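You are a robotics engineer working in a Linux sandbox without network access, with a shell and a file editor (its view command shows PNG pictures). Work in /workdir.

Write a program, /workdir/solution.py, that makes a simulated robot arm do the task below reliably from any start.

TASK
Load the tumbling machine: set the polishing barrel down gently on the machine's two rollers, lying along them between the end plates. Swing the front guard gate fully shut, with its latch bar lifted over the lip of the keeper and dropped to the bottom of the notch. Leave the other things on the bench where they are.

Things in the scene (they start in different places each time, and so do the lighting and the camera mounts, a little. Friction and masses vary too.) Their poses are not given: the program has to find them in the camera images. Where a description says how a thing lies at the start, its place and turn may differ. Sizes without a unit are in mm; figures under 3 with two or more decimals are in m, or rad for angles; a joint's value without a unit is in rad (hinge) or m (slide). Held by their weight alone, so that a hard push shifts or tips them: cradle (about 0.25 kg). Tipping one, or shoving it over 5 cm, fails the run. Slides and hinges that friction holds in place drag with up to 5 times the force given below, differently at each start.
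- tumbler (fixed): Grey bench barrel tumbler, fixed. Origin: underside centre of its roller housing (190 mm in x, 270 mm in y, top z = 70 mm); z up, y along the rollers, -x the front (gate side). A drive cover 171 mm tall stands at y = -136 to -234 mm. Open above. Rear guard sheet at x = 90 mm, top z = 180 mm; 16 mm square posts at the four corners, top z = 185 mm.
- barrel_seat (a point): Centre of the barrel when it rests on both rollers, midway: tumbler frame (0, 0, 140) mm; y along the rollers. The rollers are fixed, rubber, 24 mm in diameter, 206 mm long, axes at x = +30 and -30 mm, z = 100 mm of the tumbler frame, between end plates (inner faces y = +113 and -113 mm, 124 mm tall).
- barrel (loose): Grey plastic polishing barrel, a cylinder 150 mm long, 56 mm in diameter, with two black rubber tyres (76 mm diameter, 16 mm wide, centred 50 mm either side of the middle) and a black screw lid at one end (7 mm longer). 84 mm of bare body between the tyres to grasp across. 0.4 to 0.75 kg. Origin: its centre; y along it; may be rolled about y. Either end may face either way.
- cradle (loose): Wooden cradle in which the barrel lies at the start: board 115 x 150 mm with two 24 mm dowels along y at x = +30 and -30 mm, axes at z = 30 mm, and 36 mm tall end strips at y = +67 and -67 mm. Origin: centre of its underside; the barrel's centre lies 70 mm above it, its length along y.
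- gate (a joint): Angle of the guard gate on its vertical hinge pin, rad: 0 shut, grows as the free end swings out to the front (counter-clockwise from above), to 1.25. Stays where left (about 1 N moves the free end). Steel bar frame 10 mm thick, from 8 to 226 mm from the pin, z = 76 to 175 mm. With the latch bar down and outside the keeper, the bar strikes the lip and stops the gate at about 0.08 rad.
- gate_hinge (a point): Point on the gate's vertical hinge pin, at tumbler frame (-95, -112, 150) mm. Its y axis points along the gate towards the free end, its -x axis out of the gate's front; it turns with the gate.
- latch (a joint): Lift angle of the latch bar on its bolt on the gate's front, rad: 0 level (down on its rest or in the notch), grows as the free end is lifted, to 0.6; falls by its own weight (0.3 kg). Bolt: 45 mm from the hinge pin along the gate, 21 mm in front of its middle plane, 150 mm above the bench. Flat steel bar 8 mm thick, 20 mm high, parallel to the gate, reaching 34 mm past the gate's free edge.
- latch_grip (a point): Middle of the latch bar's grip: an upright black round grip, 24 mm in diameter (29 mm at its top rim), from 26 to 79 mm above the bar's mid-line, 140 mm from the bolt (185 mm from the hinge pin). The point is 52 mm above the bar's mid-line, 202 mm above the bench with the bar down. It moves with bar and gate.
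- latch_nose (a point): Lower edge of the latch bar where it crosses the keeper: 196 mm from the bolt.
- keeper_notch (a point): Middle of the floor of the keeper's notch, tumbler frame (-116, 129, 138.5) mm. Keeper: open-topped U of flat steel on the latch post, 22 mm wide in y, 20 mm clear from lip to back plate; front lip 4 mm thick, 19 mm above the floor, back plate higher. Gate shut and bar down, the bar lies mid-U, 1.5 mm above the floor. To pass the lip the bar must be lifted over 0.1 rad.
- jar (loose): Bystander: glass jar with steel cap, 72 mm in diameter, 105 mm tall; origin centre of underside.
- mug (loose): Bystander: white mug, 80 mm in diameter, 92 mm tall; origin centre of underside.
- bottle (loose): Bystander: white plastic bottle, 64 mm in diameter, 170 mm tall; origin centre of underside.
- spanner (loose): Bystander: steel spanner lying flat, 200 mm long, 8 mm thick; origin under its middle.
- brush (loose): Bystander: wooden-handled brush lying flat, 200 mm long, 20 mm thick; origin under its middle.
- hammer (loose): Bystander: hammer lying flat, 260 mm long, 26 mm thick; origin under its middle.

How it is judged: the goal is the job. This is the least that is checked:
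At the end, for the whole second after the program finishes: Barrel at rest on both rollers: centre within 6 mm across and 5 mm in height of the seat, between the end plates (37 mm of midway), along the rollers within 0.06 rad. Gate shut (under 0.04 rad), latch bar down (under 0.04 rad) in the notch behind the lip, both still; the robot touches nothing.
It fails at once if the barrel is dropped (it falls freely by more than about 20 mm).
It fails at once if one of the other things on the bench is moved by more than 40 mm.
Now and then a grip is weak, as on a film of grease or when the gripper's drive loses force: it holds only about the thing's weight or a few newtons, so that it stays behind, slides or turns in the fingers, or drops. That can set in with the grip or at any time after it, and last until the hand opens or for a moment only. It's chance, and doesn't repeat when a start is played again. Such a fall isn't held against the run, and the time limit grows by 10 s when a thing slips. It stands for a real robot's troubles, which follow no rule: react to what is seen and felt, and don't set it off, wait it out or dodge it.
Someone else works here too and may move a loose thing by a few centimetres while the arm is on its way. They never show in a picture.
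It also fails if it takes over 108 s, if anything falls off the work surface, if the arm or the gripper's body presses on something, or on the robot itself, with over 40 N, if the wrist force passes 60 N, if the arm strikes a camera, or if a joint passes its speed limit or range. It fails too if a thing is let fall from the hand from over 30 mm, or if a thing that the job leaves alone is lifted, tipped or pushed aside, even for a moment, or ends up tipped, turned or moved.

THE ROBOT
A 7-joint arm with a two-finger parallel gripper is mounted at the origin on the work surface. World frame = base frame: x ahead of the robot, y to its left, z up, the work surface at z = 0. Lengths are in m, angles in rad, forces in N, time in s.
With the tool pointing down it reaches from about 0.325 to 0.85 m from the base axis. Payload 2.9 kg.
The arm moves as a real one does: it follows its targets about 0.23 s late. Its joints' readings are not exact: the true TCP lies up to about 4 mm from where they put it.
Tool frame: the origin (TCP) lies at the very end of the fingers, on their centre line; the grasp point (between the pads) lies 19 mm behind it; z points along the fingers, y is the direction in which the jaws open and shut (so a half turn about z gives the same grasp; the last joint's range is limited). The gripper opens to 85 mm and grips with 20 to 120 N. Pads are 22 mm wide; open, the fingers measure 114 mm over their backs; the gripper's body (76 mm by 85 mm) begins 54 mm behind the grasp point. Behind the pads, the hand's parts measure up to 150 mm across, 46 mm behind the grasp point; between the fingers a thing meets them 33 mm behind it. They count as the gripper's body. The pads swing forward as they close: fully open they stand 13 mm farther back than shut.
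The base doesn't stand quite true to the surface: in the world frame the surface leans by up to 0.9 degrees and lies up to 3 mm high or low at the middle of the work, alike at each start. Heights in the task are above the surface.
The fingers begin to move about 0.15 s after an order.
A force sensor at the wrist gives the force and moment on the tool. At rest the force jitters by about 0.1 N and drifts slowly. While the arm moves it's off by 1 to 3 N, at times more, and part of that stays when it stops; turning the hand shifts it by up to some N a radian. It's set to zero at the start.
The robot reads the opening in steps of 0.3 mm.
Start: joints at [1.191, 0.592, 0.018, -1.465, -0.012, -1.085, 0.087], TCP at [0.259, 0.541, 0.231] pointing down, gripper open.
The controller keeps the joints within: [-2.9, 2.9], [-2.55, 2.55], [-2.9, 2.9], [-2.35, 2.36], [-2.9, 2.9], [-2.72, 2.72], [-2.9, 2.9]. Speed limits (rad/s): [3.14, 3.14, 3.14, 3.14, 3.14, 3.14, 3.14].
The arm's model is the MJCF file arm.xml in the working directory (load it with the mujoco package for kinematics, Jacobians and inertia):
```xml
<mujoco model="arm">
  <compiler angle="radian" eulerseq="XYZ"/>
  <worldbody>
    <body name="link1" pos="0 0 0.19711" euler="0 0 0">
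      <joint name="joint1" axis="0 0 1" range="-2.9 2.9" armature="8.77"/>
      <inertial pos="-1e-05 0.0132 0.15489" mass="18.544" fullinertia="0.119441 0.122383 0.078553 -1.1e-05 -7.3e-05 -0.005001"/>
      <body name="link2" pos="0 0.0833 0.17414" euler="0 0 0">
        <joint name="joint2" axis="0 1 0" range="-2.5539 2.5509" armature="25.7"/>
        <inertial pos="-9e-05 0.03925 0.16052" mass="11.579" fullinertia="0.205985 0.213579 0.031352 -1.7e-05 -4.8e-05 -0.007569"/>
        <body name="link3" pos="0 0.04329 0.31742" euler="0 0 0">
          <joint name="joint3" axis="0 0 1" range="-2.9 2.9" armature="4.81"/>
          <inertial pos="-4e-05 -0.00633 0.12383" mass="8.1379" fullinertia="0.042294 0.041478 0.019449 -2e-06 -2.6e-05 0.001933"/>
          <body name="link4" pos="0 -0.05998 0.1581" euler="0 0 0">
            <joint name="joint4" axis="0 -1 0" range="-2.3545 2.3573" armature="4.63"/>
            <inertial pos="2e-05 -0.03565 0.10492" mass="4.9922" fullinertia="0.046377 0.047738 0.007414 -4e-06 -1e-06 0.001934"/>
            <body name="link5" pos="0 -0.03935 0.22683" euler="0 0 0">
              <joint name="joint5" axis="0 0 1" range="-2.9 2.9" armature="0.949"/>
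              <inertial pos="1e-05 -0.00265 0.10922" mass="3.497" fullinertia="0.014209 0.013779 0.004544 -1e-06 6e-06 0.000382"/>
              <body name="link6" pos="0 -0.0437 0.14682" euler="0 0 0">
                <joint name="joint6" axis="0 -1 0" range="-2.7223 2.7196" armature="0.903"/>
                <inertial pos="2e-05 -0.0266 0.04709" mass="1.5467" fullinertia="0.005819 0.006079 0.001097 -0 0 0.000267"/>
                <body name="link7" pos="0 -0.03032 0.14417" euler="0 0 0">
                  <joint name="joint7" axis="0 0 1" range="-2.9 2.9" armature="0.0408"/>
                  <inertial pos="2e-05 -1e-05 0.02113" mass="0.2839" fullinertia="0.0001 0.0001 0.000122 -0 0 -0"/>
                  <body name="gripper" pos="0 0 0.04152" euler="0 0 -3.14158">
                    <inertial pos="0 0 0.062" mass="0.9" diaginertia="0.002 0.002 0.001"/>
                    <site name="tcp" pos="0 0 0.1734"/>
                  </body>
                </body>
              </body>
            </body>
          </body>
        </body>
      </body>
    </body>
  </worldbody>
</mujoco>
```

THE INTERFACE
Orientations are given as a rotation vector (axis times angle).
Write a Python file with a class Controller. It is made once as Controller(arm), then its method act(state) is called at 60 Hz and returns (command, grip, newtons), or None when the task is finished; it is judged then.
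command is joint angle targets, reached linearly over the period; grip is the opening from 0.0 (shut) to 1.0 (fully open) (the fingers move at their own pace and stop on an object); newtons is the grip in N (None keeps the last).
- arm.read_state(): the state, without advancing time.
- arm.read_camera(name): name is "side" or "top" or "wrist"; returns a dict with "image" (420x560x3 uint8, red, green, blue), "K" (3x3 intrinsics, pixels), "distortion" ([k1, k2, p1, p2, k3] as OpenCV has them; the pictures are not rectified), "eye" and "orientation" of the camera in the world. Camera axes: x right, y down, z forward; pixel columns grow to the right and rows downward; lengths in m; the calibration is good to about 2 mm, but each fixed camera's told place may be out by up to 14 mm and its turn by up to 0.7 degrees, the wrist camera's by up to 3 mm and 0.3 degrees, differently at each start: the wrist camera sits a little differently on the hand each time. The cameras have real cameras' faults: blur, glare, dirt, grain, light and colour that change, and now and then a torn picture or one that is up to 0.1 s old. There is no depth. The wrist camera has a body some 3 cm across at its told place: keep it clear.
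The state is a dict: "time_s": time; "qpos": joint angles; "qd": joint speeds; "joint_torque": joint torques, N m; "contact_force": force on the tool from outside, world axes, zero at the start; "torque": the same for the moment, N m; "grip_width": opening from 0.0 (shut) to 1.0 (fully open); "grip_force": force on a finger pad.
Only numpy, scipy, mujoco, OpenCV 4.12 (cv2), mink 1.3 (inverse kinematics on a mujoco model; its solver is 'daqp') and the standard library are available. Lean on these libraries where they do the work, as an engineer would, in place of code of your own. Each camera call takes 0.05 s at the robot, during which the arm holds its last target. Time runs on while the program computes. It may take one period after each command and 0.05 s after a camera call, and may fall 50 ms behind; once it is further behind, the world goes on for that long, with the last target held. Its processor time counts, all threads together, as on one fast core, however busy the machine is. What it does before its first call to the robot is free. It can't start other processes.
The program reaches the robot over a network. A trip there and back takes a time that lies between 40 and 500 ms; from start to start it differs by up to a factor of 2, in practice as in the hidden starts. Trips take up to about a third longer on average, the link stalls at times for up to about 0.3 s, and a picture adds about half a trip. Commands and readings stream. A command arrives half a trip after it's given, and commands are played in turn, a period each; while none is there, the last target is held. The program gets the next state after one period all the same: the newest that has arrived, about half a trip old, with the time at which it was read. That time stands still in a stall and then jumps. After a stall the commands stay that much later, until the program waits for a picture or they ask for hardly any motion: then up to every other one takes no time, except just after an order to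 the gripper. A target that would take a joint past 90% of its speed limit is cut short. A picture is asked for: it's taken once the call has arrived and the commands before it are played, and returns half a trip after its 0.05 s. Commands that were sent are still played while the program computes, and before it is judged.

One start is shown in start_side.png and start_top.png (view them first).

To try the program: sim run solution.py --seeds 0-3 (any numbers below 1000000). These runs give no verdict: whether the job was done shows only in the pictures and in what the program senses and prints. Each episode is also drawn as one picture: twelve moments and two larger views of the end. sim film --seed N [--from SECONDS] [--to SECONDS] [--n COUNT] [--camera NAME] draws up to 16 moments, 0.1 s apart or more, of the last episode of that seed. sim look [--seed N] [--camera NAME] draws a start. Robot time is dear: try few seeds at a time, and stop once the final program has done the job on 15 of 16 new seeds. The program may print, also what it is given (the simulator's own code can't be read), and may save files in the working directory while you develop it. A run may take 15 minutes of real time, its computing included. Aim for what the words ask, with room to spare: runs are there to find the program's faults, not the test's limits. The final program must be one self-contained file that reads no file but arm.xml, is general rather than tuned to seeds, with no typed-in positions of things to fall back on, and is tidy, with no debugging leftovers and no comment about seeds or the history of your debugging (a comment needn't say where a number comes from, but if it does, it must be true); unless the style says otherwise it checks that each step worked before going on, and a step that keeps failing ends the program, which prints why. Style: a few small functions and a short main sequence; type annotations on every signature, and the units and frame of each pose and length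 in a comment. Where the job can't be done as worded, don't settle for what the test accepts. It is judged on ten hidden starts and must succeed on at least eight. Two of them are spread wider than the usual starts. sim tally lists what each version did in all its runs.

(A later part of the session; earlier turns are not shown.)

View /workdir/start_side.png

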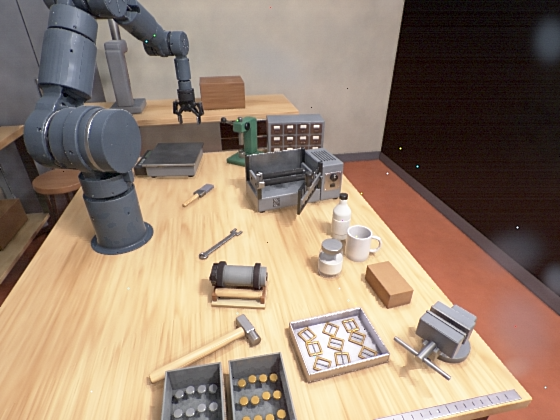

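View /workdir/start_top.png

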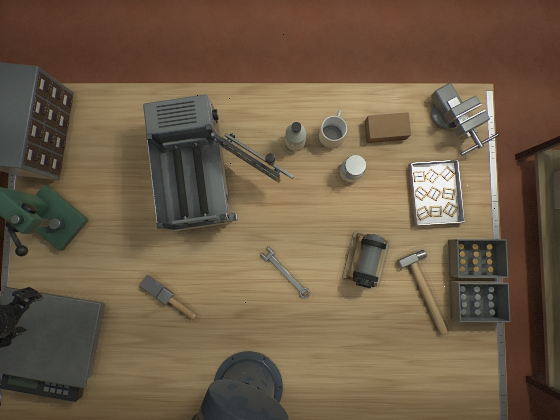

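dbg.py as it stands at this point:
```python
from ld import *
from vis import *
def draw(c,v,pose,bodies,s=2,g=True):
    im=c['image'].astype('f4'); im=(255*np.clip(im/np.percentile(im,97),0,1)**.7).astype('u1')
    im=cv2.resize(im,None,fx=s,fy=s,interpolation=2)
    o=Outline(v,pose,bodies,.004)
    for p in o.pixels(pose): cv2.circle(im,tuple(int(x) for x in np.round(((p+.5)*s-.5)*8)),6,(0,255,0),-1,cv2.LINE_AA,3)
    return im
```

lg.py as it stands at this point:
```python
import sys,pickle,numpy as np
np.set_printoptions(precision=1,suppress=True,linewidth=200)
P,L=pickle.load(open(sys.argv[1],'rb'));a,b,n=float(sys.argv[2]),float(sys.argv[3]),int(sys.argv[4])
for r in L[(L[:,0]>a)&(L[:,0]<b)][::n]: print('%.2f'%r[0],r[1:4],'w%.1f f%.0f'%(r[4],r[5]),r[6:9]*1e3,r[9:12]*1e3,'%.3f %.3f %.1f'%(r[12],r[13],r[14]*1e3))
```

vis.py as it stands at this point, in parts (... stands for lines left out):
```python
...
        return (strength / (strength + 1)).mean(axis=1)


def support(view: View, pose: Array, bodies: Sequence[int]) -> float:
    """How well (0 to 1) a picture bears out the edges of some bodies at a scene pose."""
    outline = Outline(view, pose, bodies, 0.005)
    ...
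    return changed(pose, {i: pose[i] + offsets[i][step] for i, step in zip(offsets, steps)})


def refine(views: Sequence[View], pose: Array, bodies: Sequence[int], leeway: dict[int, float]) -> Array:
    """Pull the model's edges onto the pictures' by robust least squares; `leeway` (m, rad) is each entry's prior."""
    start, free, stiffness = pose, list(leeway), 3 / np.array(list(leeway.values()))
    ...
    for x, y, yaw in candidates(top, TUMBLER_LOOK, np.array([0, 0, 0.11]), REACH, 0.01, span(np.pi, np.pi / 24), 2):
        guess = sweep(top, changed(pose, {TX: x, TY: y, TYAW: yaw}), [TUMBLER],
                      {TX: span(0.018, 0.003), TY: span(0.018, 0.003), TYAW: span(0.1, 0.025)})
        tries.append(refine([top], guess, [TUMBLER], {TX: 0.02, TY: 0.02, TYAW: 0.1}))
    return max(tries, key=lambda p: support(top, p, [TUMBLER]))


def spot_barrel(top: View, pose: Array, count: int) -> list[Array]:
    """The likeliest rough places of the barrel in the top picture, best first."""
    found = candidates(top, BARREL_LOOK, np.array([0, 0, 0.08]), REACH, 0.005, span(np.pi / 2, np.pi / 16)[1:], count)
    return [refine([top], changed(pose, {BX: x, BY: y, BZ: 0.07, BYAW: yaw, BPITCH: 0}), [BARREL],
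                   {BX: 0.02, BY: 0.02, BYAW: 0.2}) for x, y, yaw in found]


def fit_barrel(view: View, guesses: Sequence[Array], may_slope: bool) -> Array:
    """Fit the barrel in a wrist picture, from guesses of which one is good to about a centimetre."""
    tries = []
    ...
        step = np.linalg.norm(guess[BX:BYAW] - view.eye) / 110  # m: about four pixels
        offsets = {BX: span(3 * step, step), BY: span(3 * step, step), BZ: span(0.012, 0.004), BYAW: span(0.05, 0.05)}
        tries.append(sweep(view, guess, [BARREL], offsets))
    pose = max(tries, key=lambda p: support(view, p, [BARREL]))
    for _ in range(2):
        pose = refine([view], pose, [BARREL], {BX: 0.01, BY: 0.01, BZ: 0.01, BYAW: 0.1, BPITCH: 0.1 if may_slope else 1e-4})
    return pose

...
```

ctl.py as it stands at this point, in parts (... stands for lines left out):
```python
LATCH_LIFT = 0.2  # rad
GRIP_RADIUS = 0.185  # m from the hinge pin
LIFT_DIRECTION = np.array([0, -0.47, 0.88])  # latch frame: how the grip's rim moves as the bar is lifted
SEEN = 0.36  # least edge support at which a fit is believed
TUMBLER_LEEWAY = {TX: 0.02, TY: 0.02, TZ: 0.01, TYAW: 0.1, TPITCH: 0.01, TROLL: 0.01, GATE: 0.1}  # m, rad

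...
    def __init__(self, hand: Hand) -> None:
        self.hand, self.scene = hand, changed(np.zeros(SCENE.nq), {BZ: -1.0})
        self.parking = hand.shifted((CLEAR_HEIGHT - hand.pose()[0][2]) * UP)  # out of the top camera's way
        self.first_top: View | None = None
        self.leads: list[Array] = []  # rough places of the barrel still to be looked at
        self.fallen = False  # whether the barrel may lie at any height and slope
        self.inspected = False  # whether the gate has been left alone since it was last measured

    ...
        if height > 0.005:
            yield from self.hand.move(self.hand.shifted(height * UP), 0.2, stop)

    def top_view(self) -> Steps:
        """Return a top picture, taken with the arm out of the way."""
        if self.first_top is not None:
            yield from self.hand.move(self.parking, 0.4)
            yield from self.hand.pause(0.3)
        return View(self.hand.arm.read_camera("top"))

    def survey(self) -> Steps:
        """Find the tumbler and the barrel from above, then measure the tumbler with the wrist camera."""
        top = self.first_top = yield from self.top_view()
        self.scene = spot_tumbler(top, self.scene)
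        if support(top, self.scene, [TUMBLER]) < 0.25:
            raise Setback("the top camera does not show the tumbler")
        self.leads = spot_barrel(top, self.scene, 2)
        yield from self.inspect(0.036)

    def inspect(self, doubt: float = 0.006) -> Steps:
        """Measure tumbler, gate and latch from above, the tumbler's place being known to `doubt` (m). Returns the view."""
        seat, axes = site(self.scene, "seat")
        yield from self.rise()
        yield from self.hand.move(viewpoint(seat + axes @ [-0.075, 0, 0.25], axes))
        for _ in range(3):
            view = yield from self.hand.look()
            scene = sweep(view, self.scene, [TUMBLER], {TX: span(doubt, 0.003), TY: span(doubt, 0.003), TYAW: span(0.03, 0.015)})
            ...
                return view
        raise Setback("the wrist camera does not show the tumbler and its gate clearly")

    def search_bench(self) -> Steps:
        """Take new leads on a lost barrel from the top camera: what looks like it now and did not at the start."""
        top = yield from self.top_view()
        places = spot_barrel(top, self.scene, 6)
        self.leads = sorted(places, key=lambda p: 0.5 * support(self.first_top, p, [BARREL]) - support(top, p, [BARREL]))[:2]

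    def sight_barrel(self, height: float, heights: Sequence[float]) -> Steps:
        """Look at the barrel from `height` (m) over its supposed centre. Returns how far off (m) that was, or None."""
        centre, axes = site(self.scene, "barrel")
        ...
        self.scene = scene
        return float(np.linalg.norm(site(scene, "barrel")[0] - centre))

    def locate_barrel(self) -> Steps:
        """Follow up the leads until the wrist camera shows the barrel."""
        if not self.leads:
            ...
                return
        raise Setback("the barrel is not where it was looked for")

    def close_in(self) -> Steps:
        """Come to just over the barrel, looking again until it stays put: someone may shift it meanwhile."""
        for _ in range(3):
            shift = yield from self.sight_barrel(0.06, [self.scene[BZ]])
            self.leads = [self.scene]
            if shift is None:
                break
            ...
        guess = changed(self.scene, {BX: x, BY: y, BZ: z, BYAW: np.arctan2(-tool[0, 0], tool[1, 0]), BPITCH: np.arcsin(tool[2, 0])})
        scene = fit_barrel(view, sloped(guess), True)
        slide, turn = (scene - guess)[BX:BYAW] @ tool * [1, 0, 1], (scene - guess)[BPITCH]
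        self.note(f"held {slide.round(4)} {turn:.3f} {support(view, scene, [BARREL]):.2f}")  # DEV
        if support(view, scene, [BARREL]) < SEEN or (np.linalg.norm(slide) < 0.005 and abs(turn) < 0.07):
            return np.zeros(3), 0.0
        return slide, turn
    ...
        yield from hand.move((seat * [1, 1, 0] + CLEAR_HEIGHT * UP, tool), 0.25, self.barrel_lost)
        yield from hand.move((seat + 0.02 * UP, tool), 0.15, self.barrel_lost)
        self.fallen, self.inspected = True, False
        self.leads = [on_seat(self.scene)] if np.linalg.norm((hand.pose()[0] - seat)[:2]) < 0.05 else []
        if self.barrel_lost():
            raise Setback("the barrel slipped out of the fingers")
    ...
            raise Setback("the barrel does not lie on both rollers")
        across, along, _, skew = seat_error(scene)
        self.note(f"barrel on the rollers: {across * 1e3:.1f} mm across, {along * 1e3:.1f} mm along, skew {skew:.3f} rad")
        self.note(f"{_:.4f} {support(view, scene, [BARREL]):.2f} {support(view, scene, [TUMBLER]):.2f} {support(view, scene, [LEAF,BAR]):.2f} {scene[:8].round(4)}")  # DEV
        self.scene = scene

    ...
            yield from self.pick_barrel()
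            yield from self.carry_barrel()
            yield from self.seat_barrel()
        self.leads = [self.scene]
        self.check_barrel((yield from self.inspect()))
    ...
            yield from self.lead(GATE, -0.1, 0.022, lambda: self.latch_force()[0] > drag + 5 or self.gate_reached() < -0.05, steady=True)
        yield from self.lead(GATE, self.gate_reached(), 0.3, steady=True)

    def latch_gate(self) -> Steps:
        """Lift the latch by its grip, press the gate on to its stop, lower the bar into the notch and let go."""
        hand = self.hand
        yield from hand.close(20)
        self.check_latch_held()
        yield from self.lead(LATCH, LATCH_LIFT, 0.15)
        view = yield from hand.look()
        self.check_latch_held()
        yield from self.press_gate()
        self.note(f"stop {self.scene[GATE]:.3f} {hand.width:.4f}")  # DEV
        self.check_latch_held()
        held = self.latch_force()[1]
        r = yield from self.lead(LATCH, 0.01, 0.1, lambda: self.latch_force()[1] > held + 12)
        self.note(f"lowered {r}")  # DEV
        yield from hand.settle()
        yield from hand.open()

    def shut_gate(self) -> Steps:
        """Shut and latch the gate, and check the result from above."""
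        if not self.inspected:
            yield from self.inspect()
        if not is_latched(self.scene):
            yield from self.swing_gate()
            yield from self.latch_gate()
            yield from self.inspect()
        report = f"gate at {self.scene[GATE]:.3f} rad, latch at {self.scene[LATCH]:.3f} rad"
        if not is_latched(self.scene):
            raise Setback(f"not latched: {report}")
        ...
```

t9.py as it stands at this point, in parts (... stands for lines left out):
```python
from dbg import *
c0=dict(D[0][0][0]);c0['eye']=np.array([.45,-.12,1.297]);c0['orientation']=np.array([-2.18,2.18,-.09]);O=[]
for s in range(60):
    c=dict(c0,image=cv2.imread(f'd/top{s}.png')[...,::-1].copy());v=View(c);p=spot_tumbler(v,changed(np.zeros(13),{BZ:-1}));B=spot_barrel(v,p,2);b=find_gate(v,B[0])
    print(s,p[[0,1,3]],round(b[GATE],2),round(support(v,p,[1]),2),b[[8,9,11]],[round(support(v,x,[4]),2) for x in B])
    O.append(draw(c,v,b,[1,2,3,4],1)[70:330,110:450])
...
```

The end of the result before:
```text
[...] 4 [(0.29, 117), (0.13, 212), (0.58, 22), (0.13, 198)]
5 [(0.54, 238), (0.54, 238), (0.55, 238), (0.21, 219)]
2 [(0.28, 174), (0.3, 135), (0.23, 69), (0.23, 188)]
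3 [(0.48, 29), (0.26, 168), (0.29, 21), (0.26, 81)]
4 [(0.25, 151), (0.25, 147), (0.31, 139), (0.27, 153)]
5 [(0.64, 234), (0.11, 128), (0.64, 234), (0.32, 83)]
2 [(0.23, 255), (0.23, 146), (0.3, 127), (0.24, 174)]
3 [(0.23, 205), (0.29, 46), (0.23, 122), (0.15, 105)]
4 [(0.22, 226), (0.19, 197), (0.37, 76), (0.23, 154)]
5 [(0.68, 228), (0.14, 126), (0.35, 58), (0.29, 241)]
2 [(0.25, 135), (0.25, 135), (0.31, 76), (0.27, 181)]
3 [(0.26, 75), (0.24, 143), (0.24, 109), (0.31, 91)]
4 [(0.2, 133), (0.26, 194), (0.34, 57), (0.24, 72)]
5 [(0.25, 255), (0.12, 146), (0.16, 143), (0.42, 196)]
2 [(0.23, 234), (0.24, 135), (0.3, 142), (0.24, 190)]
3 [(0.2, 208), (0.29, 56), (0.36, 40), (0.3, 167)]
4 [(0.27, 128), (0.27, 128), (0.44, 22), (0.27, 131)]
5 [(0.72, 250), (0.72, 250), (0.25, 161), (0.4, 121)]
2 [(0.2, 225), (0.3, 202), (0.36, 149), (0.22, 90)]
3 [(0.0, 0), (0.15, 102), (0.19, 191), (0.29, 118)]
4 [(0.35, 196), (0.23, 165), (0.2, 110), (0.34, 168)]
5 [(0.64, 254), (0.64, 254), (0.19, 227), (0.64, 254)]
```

```bash
cd /workdir; python - <<'E'
s=open('vis.py').read()
a=s.index('def support(view');b=s.index('def sweep')
s=s[:a]+'''def support(view: View, pose: Array, bodies: Sequence[int], enough: int = 200) -> float:
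    """How well (0 to 1) a picture bears out some bodies' edges; marked down if under `enough` edge points show."""
    outline = Outline(view, pose, bodies, 0.005)
    return float(outline.support(outline.pixels(pose)[None])[0]) * min(1.0, len(outline.body) / enough)


'''+s[b:]
a=s.index('def spot_barrel');b=s.index('def fit_barrel')
s=s[:a]+'''def spot_barrel(view: View, pose: Array) -> list[Array]:
    """Rough places of things that look like the barrel, anywhere in a picture from high above."""
    found = candidates(view, BARREL_LOOK, np.array([0, 0, 0.08]), REACH, 0.005, span(np.pi / 2, np.pi / 16)[1:], 8)
    return [refine([view], changed(pose, {BX: x, BY: y, BZ: 0.06, BYAW: yaw, BPITCH: 0}), [BARREL],
                   {BX: 0.02, BY: 0.02, BZ: 0.02, BYAW: 0.2}) for x, y, yaw in found]


'''+s[b:]
s=s.replace("pose = max(tries, key=lambda p: support(view, p, [BARREL]))","pose = max(tries, key=lambda p: support(view, p, [BARREL], 100))")
# refine takes one view
s=s.replace("refine([view],","refine(view,").replace("refine([top],","refine(top,")
a=s.index('def refine');b=s.index('# Patches')
s=s[:a]+'''def refine(view: View, pose: Array, bodies: Sequence[int], leeway: dict[int, float]) -> Array:
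    """Pull the model's edges on to the picture's by robust least squares; `leeway` (m, rad) is each entry's prior."""
    start, free, stiffness = pose, list(leeway), 3 / np.array(list(leeway.values()))
    for reach in (6, 4, 3, 2.5):  # pixels
        outline = Outline(view, pose, bodies, 0.005)
        if not len(outline.body):
            break
        pixels, normals, shifts = outline.pixels(pose), outline.normals, span(reach, 0.25)
        strength = view.edge(pixels[:, None] + shifts[:, None] * normals[:, None], normals[:, None])
        inner = strength[:, 1:-1]
        merit = ((inner >= strength[:, :-2]) & (inner > strength[:, 2:])) * inner / (inner + 1)
        best = np.argmax(merit * np.exp(-(shifts[1:-1] / reach) ** 2), axis=1)
        gap, weight, step = shifts[1:-1][best], merit[np.arange(len(best)), best] ** 2, np.zeros(len(free))
        nudged = np.array([outline.pixels(changed(pose, {i: pose[i] + 1e-4})) for i in free])
        jacobian = ((nudged - pixels) * normals).sum(axis=2).T / 1e-4
        for _ in range(6):
            weighted = jacobian.T * (weight / (1 + ((gap - jacobian @ step) / (0.35 * reach)) ** 2))
            step = np.linalg.solve(weighted @ jacobian + np.diag(stiffness ** 2),
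                                   weighted @ gap + stiffness ** 2 * (start - pose)[free])
        pose = changed(pose, dict(zip(free, pose[free] + step)))
    return pose


'''+s[b:]
open('vis.py','w').write(s)

s=open('ctl.py').read()
s=s.replace("refine([view],","refine(view,")
s=s.replace("SEEN = 0.36","SEEN = 0.37")
s=s.replace('''        self.first_top: View | None = None
        self.leads: list[Array] = []  # rough places of the barrel still to be looked at
''','''        self.lead_on_barrel: Array | None = None  # scene pose with the barrel where it is thought to be
''')
a=s.index('    def top_view');b=s.index('    def inspect')
s=s[:a]+'''    def top_view(self) -> Steps:
        """Return a top picture, taken with the arm out of the way."""
        if np.linalg.norm(self.hand.pose()[0] - self.parking[0]) > 0.1:
            yield from self.hand.move(self.parking, 0.4)
            yield from self.hand.pause(0.3)
        return View(self.hand.arm.read_camera("top"))

    def likeliest_barrel(self, view: View) -> Array | None:
        """The scene pose with the barrel where a picture from high above shows it, if it does."""
        best = max(spot_barrel(view, self.scene), key=lambda p: support(view, p, [BARREL]))
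        return best if support(view, best, [BARREL]) > SEEN else None

    def survey(self) -> Steps:
        """Find the tumbler and the barrel from above, then measure the tumbler with the wrist camera."""
        top = yield from self.top_view()
        self.scene = spot_tumbler(top, self.scene)
        if support(top, self.scene, [TUMBLER]) < 0.25:
            raise Setback("the top camera does not show the tumbler")
        self.lead_on_barrel = self.likeliest_barrel(top)
        yield from self.inspect(0.036)

'''+s[b:]
a=s.index('    def search_bench');b=s.index('    def sight_barrel')
s=s[:a]+s[b:]
a=s.index('    def locate_barrel');b=s.index('    def close_in')
s=s[:a]+'''    def confirm_barrel(self, guess: Array | None) -> Steps:
        """Return whether the wrist camera finds the barrel near where the scene pose `guess` has it."""
        if guess is None:
            return False
        self.scene = np.append(self.scene[:BX], guess[BX:])
        heights = [0.035, 0.065, 0.11, 0.14] if self.fallen else [0.07]  # m: bench, cradle, housing, rollers
        return (yield from self.sight_barrel(max(0.33 - guess[BZ], 0.2), heights)) is not None

    def locate_barrel(self) -> Steps:
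        """Look for the barrel where it was last, then with the top camera, then by sweeping the bench with the wrist's."""
        guess, self.last_seen = self.last_seen, None
        if (yield from self.confirm_barrel(guess)):
            return
        if (yield from self.confirm_barrel(self.likeliest_barrel((yield from self.top_view())))):
            return
        for bearing in span(1.05, 0.7)[::-1]:
            turn = Rotation.from_rotvec(bearing * UP).as_matrix()
            yield from self.hand.move((turn @ [0.52, 0, 0.44], turn @ np.diag([1, -1, -1])))
            if (yield from self.confirm_barrel(self.likeliest_barrel((yield from self.hand.look())))):
                return
        raise Setback("the barrel is nowhere to be seen")

'''+s[b:]
s=s.replace("lead_on_barrel","last_seen").replace("self.leads = [self.scene]","self.last_seen = self.scene")
s=s.replace("self.leads = [on_seat(self.scene)] if np.linalg.norm((hand.pose()[0] - seat)[:2]) < 0.05 else []","""below = changed(self.scene, {BX: hand.pose()[0][0], BY: hand.pose()[0][1]})
        self.last_seen = on_seat(self.scene) if np.linalg.norm(seat_error(below)[:2]) < 0.1 else None""")
s=s.replace("""        below = changed(self.scene, {BX: hand.pose()[0][0], BY: hand.pose()[0][1]})
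        self.last_seen = on_seat(self.scene) if np.linalg.norm(seat_error(below)[:2]) < 0.1 else None""","""        if np.linalg.norm((hand.pose()[0] - seat)[:2]) < 0.1:
            self.last_seen = on_seat(self.scene)
        elif np.linalg.norm(hand.pose()[0][:2] - self.scene[BX:BZ]) > 0.1:
            self.last_seen = None""")
s=s.replace('{turn:.3f} {support(view, scene, [BARREL]):.2f}','{turn:.3f} {support(view, scene, [BARREL],100):.2f}').replace("if support(view, scene, [BARREL]) < SEEN or (np.linalg.norm(slide)","if support(view, scene, [BARREL], 100) < SEEN or (np.linalg.norm(slide)")
a=s.index('    def latch_gate');b=s.index('    def shut_gate')
s=s[:a]+'''    def latch_gate(self) -> Steps:
        """Lift the latch by its grip, press the gate on to its stop, lower the bar into the notch and let go."""
        hand = self.hand
        yield from hand.close(20)
        self.check_latch_held()
        width = hand.width
        yield from self.lead(LATCH, LATCH_LIFT, 0.15)
        yield from hand.pause(0.8)
        slid = abs(hand.width - width) > 0.0013  # the grip's wider rim has come between the pads
        if not slid:
            yield from self.press_gate()
        self.note(f"stop {self.scene[GATE]:.3f} {width:.4f} {hand.width:.4f}")  # DEV
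        self.check_latch_held()
        held = self.latch_force()[1]
        r = yield from self.lead(LATCH, 0.01, 0.1, lambda: self.latch_force()[1] > held + 10)
        self.note(f"lowered {r}")  # DEV
        yield from hand.settle()
        if slid:
            raise Setback("the latch grip slid in the fingers")
        yield from hand.open()

'''+s[b:]
s=s.replace("""            yield from self.latch_gate()
            yield from self.inspect()
""","""            yield from self.latch_gate()
            self.check_barrel((yield from self.inspect()))
""")
s=s.replace("""        self.note(f"{_:.4f} {support(view, scene, [BARREL]):.2f} {support(view, scene, [TUMBLER]):.2f} {support(view, scene, [LEAF,BAR]):.2f} {scene[:8].round(4)}")  # DEV""","""        self.note(f"{_:.4f} {support(view, scene, [BARREL]):.2f} {support(view, scene, [TUMBLER]):.2f} {support(view, scene, [LEAF,BAR]):.2f}")  # DEV""")
open('ctl.py','w').write(s)
E
cat > t9.py <<'E'
from dbg import *
import time
c0=dict(D[0][0][0]);c0['eye']=np.array([.45,-.12,1.297]);c0['orientation']=np.array([-2.18,2.18,-.09]);R=[]
for s in range(60):
    v=View(dict(c0,image=cv2.imread(f'd/top{s}.png')[...,::-1].copy()));p=spot_tumbler(v,changed(np.zeros(13),{BZ:-1}));B=spot_barrel(v,p)
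    S=np.array([support(v,x,[4]) for x in B]);o=np.argsort(-S);R.append([o[0],S[o[0]],S[o[1]],*B[o[0]][8:11]])
R=np.array(R);print(R.min(0),R.max(0),R[17],np.sort(R[:,1])[:5],np.sort(R[:,2])[-5:])
for d in D:
    v=View(d[0][5],.085);t=time.time();B=spot_barrel(v,changed(np.zeros(13),{TX:.6,TY:.2,BZ:-1}));print(np.round([support(v,x,[4]) for x in B],2),time.time()-t)
E
OPENBLAS_NUM_THREADS=1 python t9.py
cat > faults.py <<'E'

# fault injection: no top lead on the barrel; barrel put on the bench en route; latch not lifted the first time
_lb=Job.likeliest_barrel;_cb=Job.carry_barrel;_lg=Job.latch_gate;_n={'lb':0,'cb':0,'lg':0}
def lb(s,v):
    _n['lb']+=1
    return None if MODE=='scan' and _n['lb']<3 else _lb(s,v)
def cb(s):
    _n['cb']+=1;h=s.hand
    if MODE=='drop' and _n['cb']==1:
        lost=s.barrel_lost;k=[0];N=int(60*(1.2+2.6*((s.scene[BX]*1e3)%1)))
        def l():
            k[0]+=1
            if k[0]==N: h.opening=.75;print('released at',h.pose()[0])
            return lost()
        s.barrel_lost=l
    yield from _cb(s)
def lg(s):
    global LATCH_LIFT
    _n['lg']+=1;LATCH_LIFT=.03 if MODE=='scan' and _n['lg']==1 else .2
    yield from _lg(s)
Job.likeliest_barrel=lb;Job.carry_barrel=cb;Job.latch_gate=lg
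E
(cat vis.py ctl.py suffix.py faults.py; echo "MODE='scan'") > f1.py; (cat vis.py ctl.py suffix.py faults.py; echo "MODE='drop'") > f2.py; sim run f1.py --seeds 17; sim run f2.py --seeds 12
```

```text
[ 0.      0.3941  0.213   0.3596 -0.493   0.0501] [ 5.      0.6623  0.3975  0.6408 -0.2096  0.0727] [ 5.      0.3941  0.2549  0.4037 -0.4926  0.066 ] [0.3941 0.4566 0.4819 0.4865 0.4896] [0.363  0.3634 0.3637 0.3711 0.3975]
[0.65 0.32 0.14 0.06 0.03 0.08 0.13 0.11] 0.17824077606201172
[0.37 0.07 0.14 0.05 0.16 0.02 0.07 0.04] 0.16631340980529785
[0.62 0.14 0.03 0.04 0.03 0.05 0.06 0.03] 0.15595769882202148
[0.67 0.05 0.04 0.04 0.05 0.05 0.27 0.12] 0.16931748390197754
[0.5  0.05 0.07 0.04 0.24 0.02 0.04 0.04] 0.15793323516845703
[0.7  0.26 0.02 0.29 0.28 0.22 0.21 0.15] 0.1812584400177002
[0.6  0.18 0.04 0.02 0.05 0.25 0.17 0.08] 0.16163206100463867
seed 17: ran (84.94 s, 1.71 s of it while the program computed)
  peaks (forces smoothed over 0.04 s; joint_speed as a share of its limit): {'wrist_N': 31.98, 'joint_speed': 0.33}
  printed:
    d/r_46637.pkl
     20.4 s  sight [ 0.406  -0.4778  0.0701  1.0748  0.    ] 0.61
     22.6 s  sight [ 0.407  -0.4763  0.0706  1.0702  0.    ] 0.57
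     29.3 s  held [-0.0013 -0.      0.0014] -0.027 0.53
     29.3 s  barrel lifted, 4.6 N
     36.5 s  held [-0.001  -0.      0.0001] -0.021 0.52
     41.6 s  touched True 0.0046
     44.8 s  barrel on the rollers: -0.3 mm across, -1.8 mm along, skew 0.014 rad
     44.8 s  0.0038 0.55 0.65 0.64
     57.1 s  stop 0.074 0.0277 0.0277
     57.7 s  lowered False
     62.4 s  barrel on the rollers: -0.3 mm across, -1.5 mm along, skew 0.011 rad
     62.4 s  0.0032 0.56 0.64 0.61
     62.4 s  setback: not latched: gate at 0.077 rad, latch at -0.000 rad
     75.4 s  stop -0.008 0.0277 0.0277
     77.8 s  lowered False
     82.6 s  barrel on the rollers: 0.1 mm across, -1.5 mm along, skew 0.014 rad
     82.6 s  0.0035 0.54 0.65 0.60
     82.6 s  latched: gate at 0.014 rad, latch at 0.002 rad
     82.6 s  done
seed 17 drawn, picture: /workdir/pics/film_20_17.png
1 run
seed 12: ran (80.63 s, 2.69 s of it while the program computed)
  peaks (forces smoothed over 0.04 s; joint_speed as a share of its limit): {'wrist_N': 11.89, 'joint_speed': 0.44}
  printed:
    d/r_44724.pkl
      7.6 s  sight [ 0.484  -0.2891  0.0695  1.4982  0.    ] 0.58
      9.7 s  sight [ 0.4849 -0.2889  0.0705  1.5012  0.    ] 0.57
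     16.3 s  held [-0.0005 -0.      0.0014] -0.020 0.54
     16.3 s  barrel lifted, 6.1 N
    released at [0.58551748 0.20019487 0.28999989]
     21.2 s  setback: the barrel slipped out of the fingers
     23.4 s  sight [ 0.5857  0.133   0.1633 -0.1383 -0.0227] 0.34
     36.3 s  setback: the barrel is nowhere to be seen
     50.5 s  setback: the barrel is nowhere to be seen
     64.4 s  setback: the barrel is nowhere to be seen
     78.4 s  setback: the barrel is nowhere to be seen
     78.4 s  giving up: load_barrel failed 5 times
seed 12 drawn, picture: /workdir/pics/film_21_12.png
1 run
```

View /workdir/pics/film_21_12.png

```bash
cd /workdir; python lg.py d/r_46637.pkl 69 83 14; python -c "
from dbg import *
P,L=pickle.load(open('d/r_44724.pkl','rb'));Q,_=pickle.load(open('d/r_46637.pkl','rb'))
print([(c['name'],round(c['t'])) for c in P])
mont([cv2.resize(c['image'],None,fx=1.7,fy=1.7) for c in (P[5],P[6],P[8],Q[-1])],2,'d/m.png')"
```

View /workdir/d/m.png

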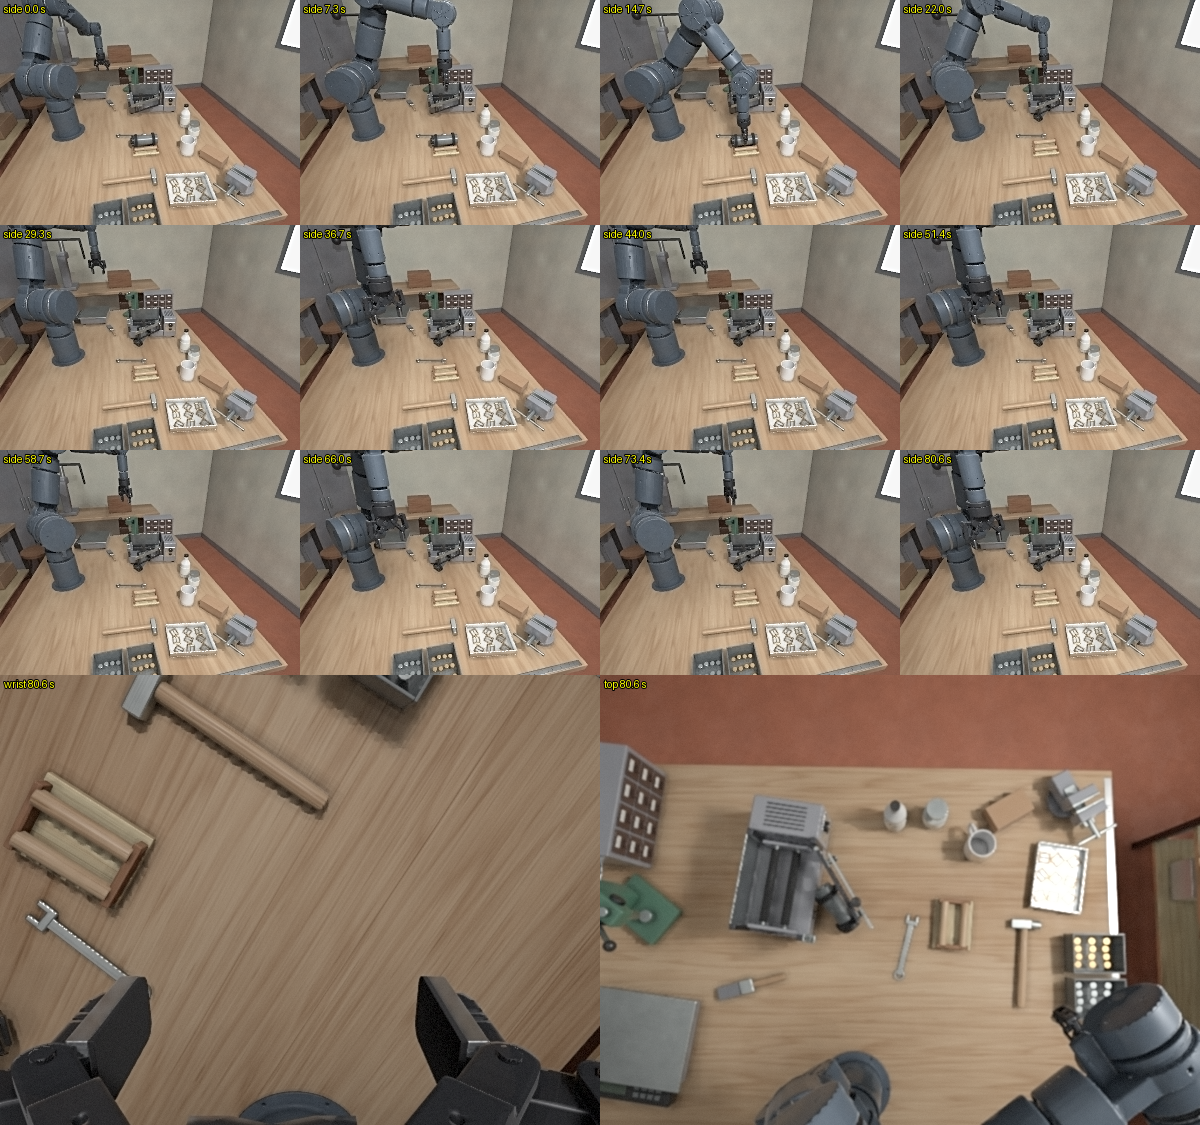

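```text
69.01 [-1.6  1.1 -0.2] w27.7 f23 [562.7  34.5 206.4] [555.3  33.1 188. ] 0.077 0.182 0.0
69.24 [-3.   1.1  0.4] w27.7 f23 [563.7  34.5 208.5] [557.   33.  193.8] 0.077 0.198 0.0
69.47 [-5.   1.1  1.5] w27.7 f23 [563.9  34.5 208.7] [558.9  32.9 199.2] 0.077 0.200 0.0
69.69 [-5.3  0.8  2.6] w27.7 f23 [563.9  34.5 208.7] [560.5  32.9 203.2] 0.077 0.200 0.0
69.93 [-5.8  0.8  2.8] w27.7 f23 [563.9  34.5 208.7] [561.4  33.  205.5] 0.077 0.200 0.0
70.17 [-5.5  0.5  2.6] w27.7 f23 [563.9  34.5 208.7] [561.8  33.  206.2] 0.077 0.200 0.0
70.37 [-5.3  0.3  2.2] w27.7 f23 [563.7  35.7 208.7] [562.   33.  206.4] 0.071 0.200 0.0
70.64 [-5.3  0.3  2.2] w27.7 f23 [563.5  37.1 208.7] [562.   33.  206.5] 0.062 0.200 0.0
70.84 [-5.2  0.2  2.2] w27.7 f23 [563.4  38.5 208.7] [562.   33.  206.5] 0.054 0.200 0.0
71.10 [-4.8 -1.5  2. ] w27.7 f23 [563.2  40.  208.7] [561.9  33.1 206.4] 0.046 0.200 0.0
71.34 [-4.8 -1.9  2. ] w27.7 f23 [563.1  41.4 208.7] [561.8  33.5 206.4] 0.038 0.200 0.0
71.54 [-5.2 -1.5  2.1] w27.7 f23 [562.9  42.8 208.7] [561.6  34.1 206.3] 0.030 0.200 0.0
71.81 [-5.6 -1.3  2.5] w27.7 f23 [562.8  44.2 208.7] [561.4  35.  206.1] 0.022 0.200 0.0
72.00 [-5.9 -0.9  2.9] w27.7 f23 [562.7  45.7 208.7] [561.3  35.6 206. ] 0.014 0.200 0.0
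72.25 [-6.2 -0.6  3.2] w27.7 f23 [562.6  47.1 208.7] [561.   36.4 205.9] 0.005 0.200 0.0
72.50 [-6.7  0.   3.3] w27.7 f23 [562.5  48.6 208.7] [560.8  37.2 205.8] -0.003 0.200 0.0
72.68 [-4.9  0.2  2.7] w27.7 f23 [562.5  50.  208.7] [560.8  37.8 205.7] -0.011 0.200 0.0
72.96 [-6.2 -0.3  3.3] w27.7 f23 [562.4  51.4 208.7] [560.5  39.6 205.6] -0.019 0.200 0.0
73.18 [-6.7 -0.4  3.5] w27.7 f23 [562.4  52.7 208.7] [560.2  41.1 205.5] -0.026 0.200 0.0
73.43 [-6.8 -0.4  3.7] w27.7 f23 [562.3  53.6 208.7] [560.   42.6 205.4] -0.031 0.200 0.0
73.67 [-6.9 -0.6  3.8] w27.7 f23 [562.3  54.5 208.7] [559.8  44.1 205.3] -0.036 0.200 0.0
73.89 [-6.9 -0.4  3.9] w27.7 f23 [562.3  55.4 208.7] [559.6  45.3 205.2] -0.041 0.200 0.0
74.14 [-7.1 -0.4  4. ] w27.7 f23 [562.3  56.3 208.7] [559.4  46.3 205.1] -0.047 0.200 0.0
74.38 [-6.8 -0.2  3.8] w27.7 f23 [562.3  57.2 208.7] [559.3  47.2 205. ] -0.052 0.200 0.0
74.57 [-6.9 -0.2  3.7] w27.7 f23 [562.3  58.1 208.7] [559.2  47.9 205. ] -0.057 0.200 0.0
74.84 [-9.  -0.4  5.1] w27.7 f23 [562.3  59.  208.7] [559.5  49.  205.4] -0.062 0.200 0.0
75.08 [-8.  -3.3  4.4] w27.7 f23 [562.3  59.9 208.7] [559.5  49.1 205.3] -0.067 0.200 0.0
75.29 [-6.8 -5.4  3.5] w27.7 f23 [562.3  57.1 208.7] [559.6  49.1 205.3] -0.051 0.200 0.0
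75.51 [-6.1 -7.9  2.5] w27.7 f23 [562.5  49.4 208.7] [559.7  49.2 205.3] -0.008 0.200 0.0
75.75 [ -5.  -10.3   1.9] w27.7 f23 [562.3  49.4 208.2] [559.7  49.2 205.3] -0.008 0.196 0.0
75.98 [ -4.9 -10.7   1.4] w27.7 f23 [561.4  49.5 206.5] [559.7  49.2 205.3] -0.008 0.183 0.0
76.23 [-5.7 -7.6  2. ] w27.7 f23 [560.   49.6 203.3] [559.8  49.1 205.3] -0.008 0.159 0.0
76.45 [-6.1 -4.8  2.8] w27.7 f23 [558.2  49.7 199. ] [559.8  49.  205.4] -0.008 0.127 0.0
76.71 [-9.8 -0.9  4.7] w27.7 f23 [556.4  49.8 194.2] [556.1  48.7 200. ] -0.008 0.091 0.0
76.92 [-9.7 -0.2  5.3] w27.7 f23 [554.8  49.9 189.7] [555.4  47.2 197.6] -0.008 0.058 0.0
77.13 [-8.1  0.1  4.1] w27.7 f23 [553.7  49.9 186.1] [554.3  45.5 193.9] -0.008 0.032 0.0
77.37 [-6.7 -1.1  2.9] w27.7 f23 [553.1  50.  183.9] [552.9  45.6 189.3] -0.008 0.016 0.0
77.63 [-5.8 -1.3  1.6] w27.7 f23 [552.9  50.  183.1] [551.5  45.6 184.4] -0.008 0.010 0.0
77.85 [-5.5 -0.2  8.7] w27.7 f23 [552.9  50.  183.1] [551.1  45.6 181.7] -0.008 0.010 0.0
78.10 [-6.6  0.5 23.2] w27.7 f22 [552.9  50.  183.1] [551.9  45.6 181.3] -0.008 0.010 0.0
78.33 [-7.1  0.5 28.8] w27.7 f22 [552.9  50.  183.1] [552.2  45.4 181.2] -0.008 0.010 0.0
78.56 [-7.5  0.4 30.5] w27.7 f22 [552.9  50.  183.1] [552.3  45.4 181.1] -0.008 0.010 0.0
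78.79 [-7.6  0.4 30.9] w27.7 f22 [552.9  50.  183.1] [552.3  45.3 181.1] -0.008 0.010 0.0
78.98 [-7.6  0.3 31.1] w27.7 f22 [552.9  50.  183.1] [552.3  45.3 181.1] -0.008 0.010 0.0
79.24 [-7.6  0.4 31. ] w27.7 f22 [552.9  50.  183.1] [552.3  45.3 181.1] -0.008 0.010 0.0
79.51 [-7.7  0.5 31. ] w27.7 f22 [552.9  50.  183.1] [552.3  45.3 181.1] -0.008 0.010 0.0
79.72 [-7.5  0.5 31. ] w27.7 f22 [552.9  50.  183.1] [552.3  45.3 181.1] -0.008 0.010 0.0
79.96 [-7.6  0.5 31. ] w27.7 f22 [552.9  50.  183.1] [552.3  45.3 181.1] -0.008 0.010 0.0
80.19 [ 1.4 -1.3  0.9] w50.8 f0 [552.9  50.  183.1] [552.8  45.7 179.4] -0.008 0.010 0.0
80.37 [ 1.2 -0.6  0.7] w75.5 f0 [552.9  50.  183.1] [552.4  48.4 180.6] -0.008 0.010 0.0
80.67 [ 1.2 -0.5  0.2] w84.9 f0 [552.9  50.  193.1] [552.9  50.4 183. ] -0.008 0.010 0.0
80.89 [ 1.2 -0.4  0. ] w84.9 f0 [552.9  50.  236.5] [552.8  50.6 182.9] -0.008 0.010 0.0
81.08 [ 1.2 -0.5  0. ] w84.9 f0 [552.9  50.  279.9] [552.9  50.6 183. ] -0.008 0.010 0.0
81.38 [ 0.6 -1.5 -1.6] w84.9 f0 [552.9  50.  290. ] [549.4  50.  191.7] -0.008 0.010 0.0
81.59 [ 1.  -1.1  0.4] w84.9 f0 [567.6  56.2 308.1] [552.3  49.9 228.5] -0.008 0.010 0.0
81.83 [ 1.5 -1.5  0.2] w84.9 f0 [607.9  74.6 358.2] [553.2  50.  272.8] -0.008 0.010 0.0
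82.03 [ 1.  -0.6  0.1] w84.9 f0 [629.5  85.4 385.3] [553.1  50.  287.1] -0.008 0.010 0.0
82.30 [ 1.1 -0.5  0.2] w84.9 f0 [629.9  85.6 385.8] [569.3  56.6 315.7] -0.008 0.010 0.0
82.53 [2.5 0.3 0.7] w84.9 f0 [629.9  85.6 385.8] [604.1  72.5 358.4] -0.008 0.010 0.0
[('top', 0), ('wrist', 4), ('wrist', 8), ('wrist', 10), ('wrist', 16), ('wrist', 23), ('top', 26), ('wrist', 28), ('wrist', 31), ('wrist', 34), ('wrist', 36), ('top', 40), ('wrist', 42), ('wrist', 45), ('wrist', 48), ('wrist', 51), ('top', 54), ('wrist', 56), ('wrist', 59), ('wrist', 62), ('wrist', 64), ('top', 68), ('wrist', 70), ('wrist', 73), ('wrist', 76), ('wrist', 78)]
```

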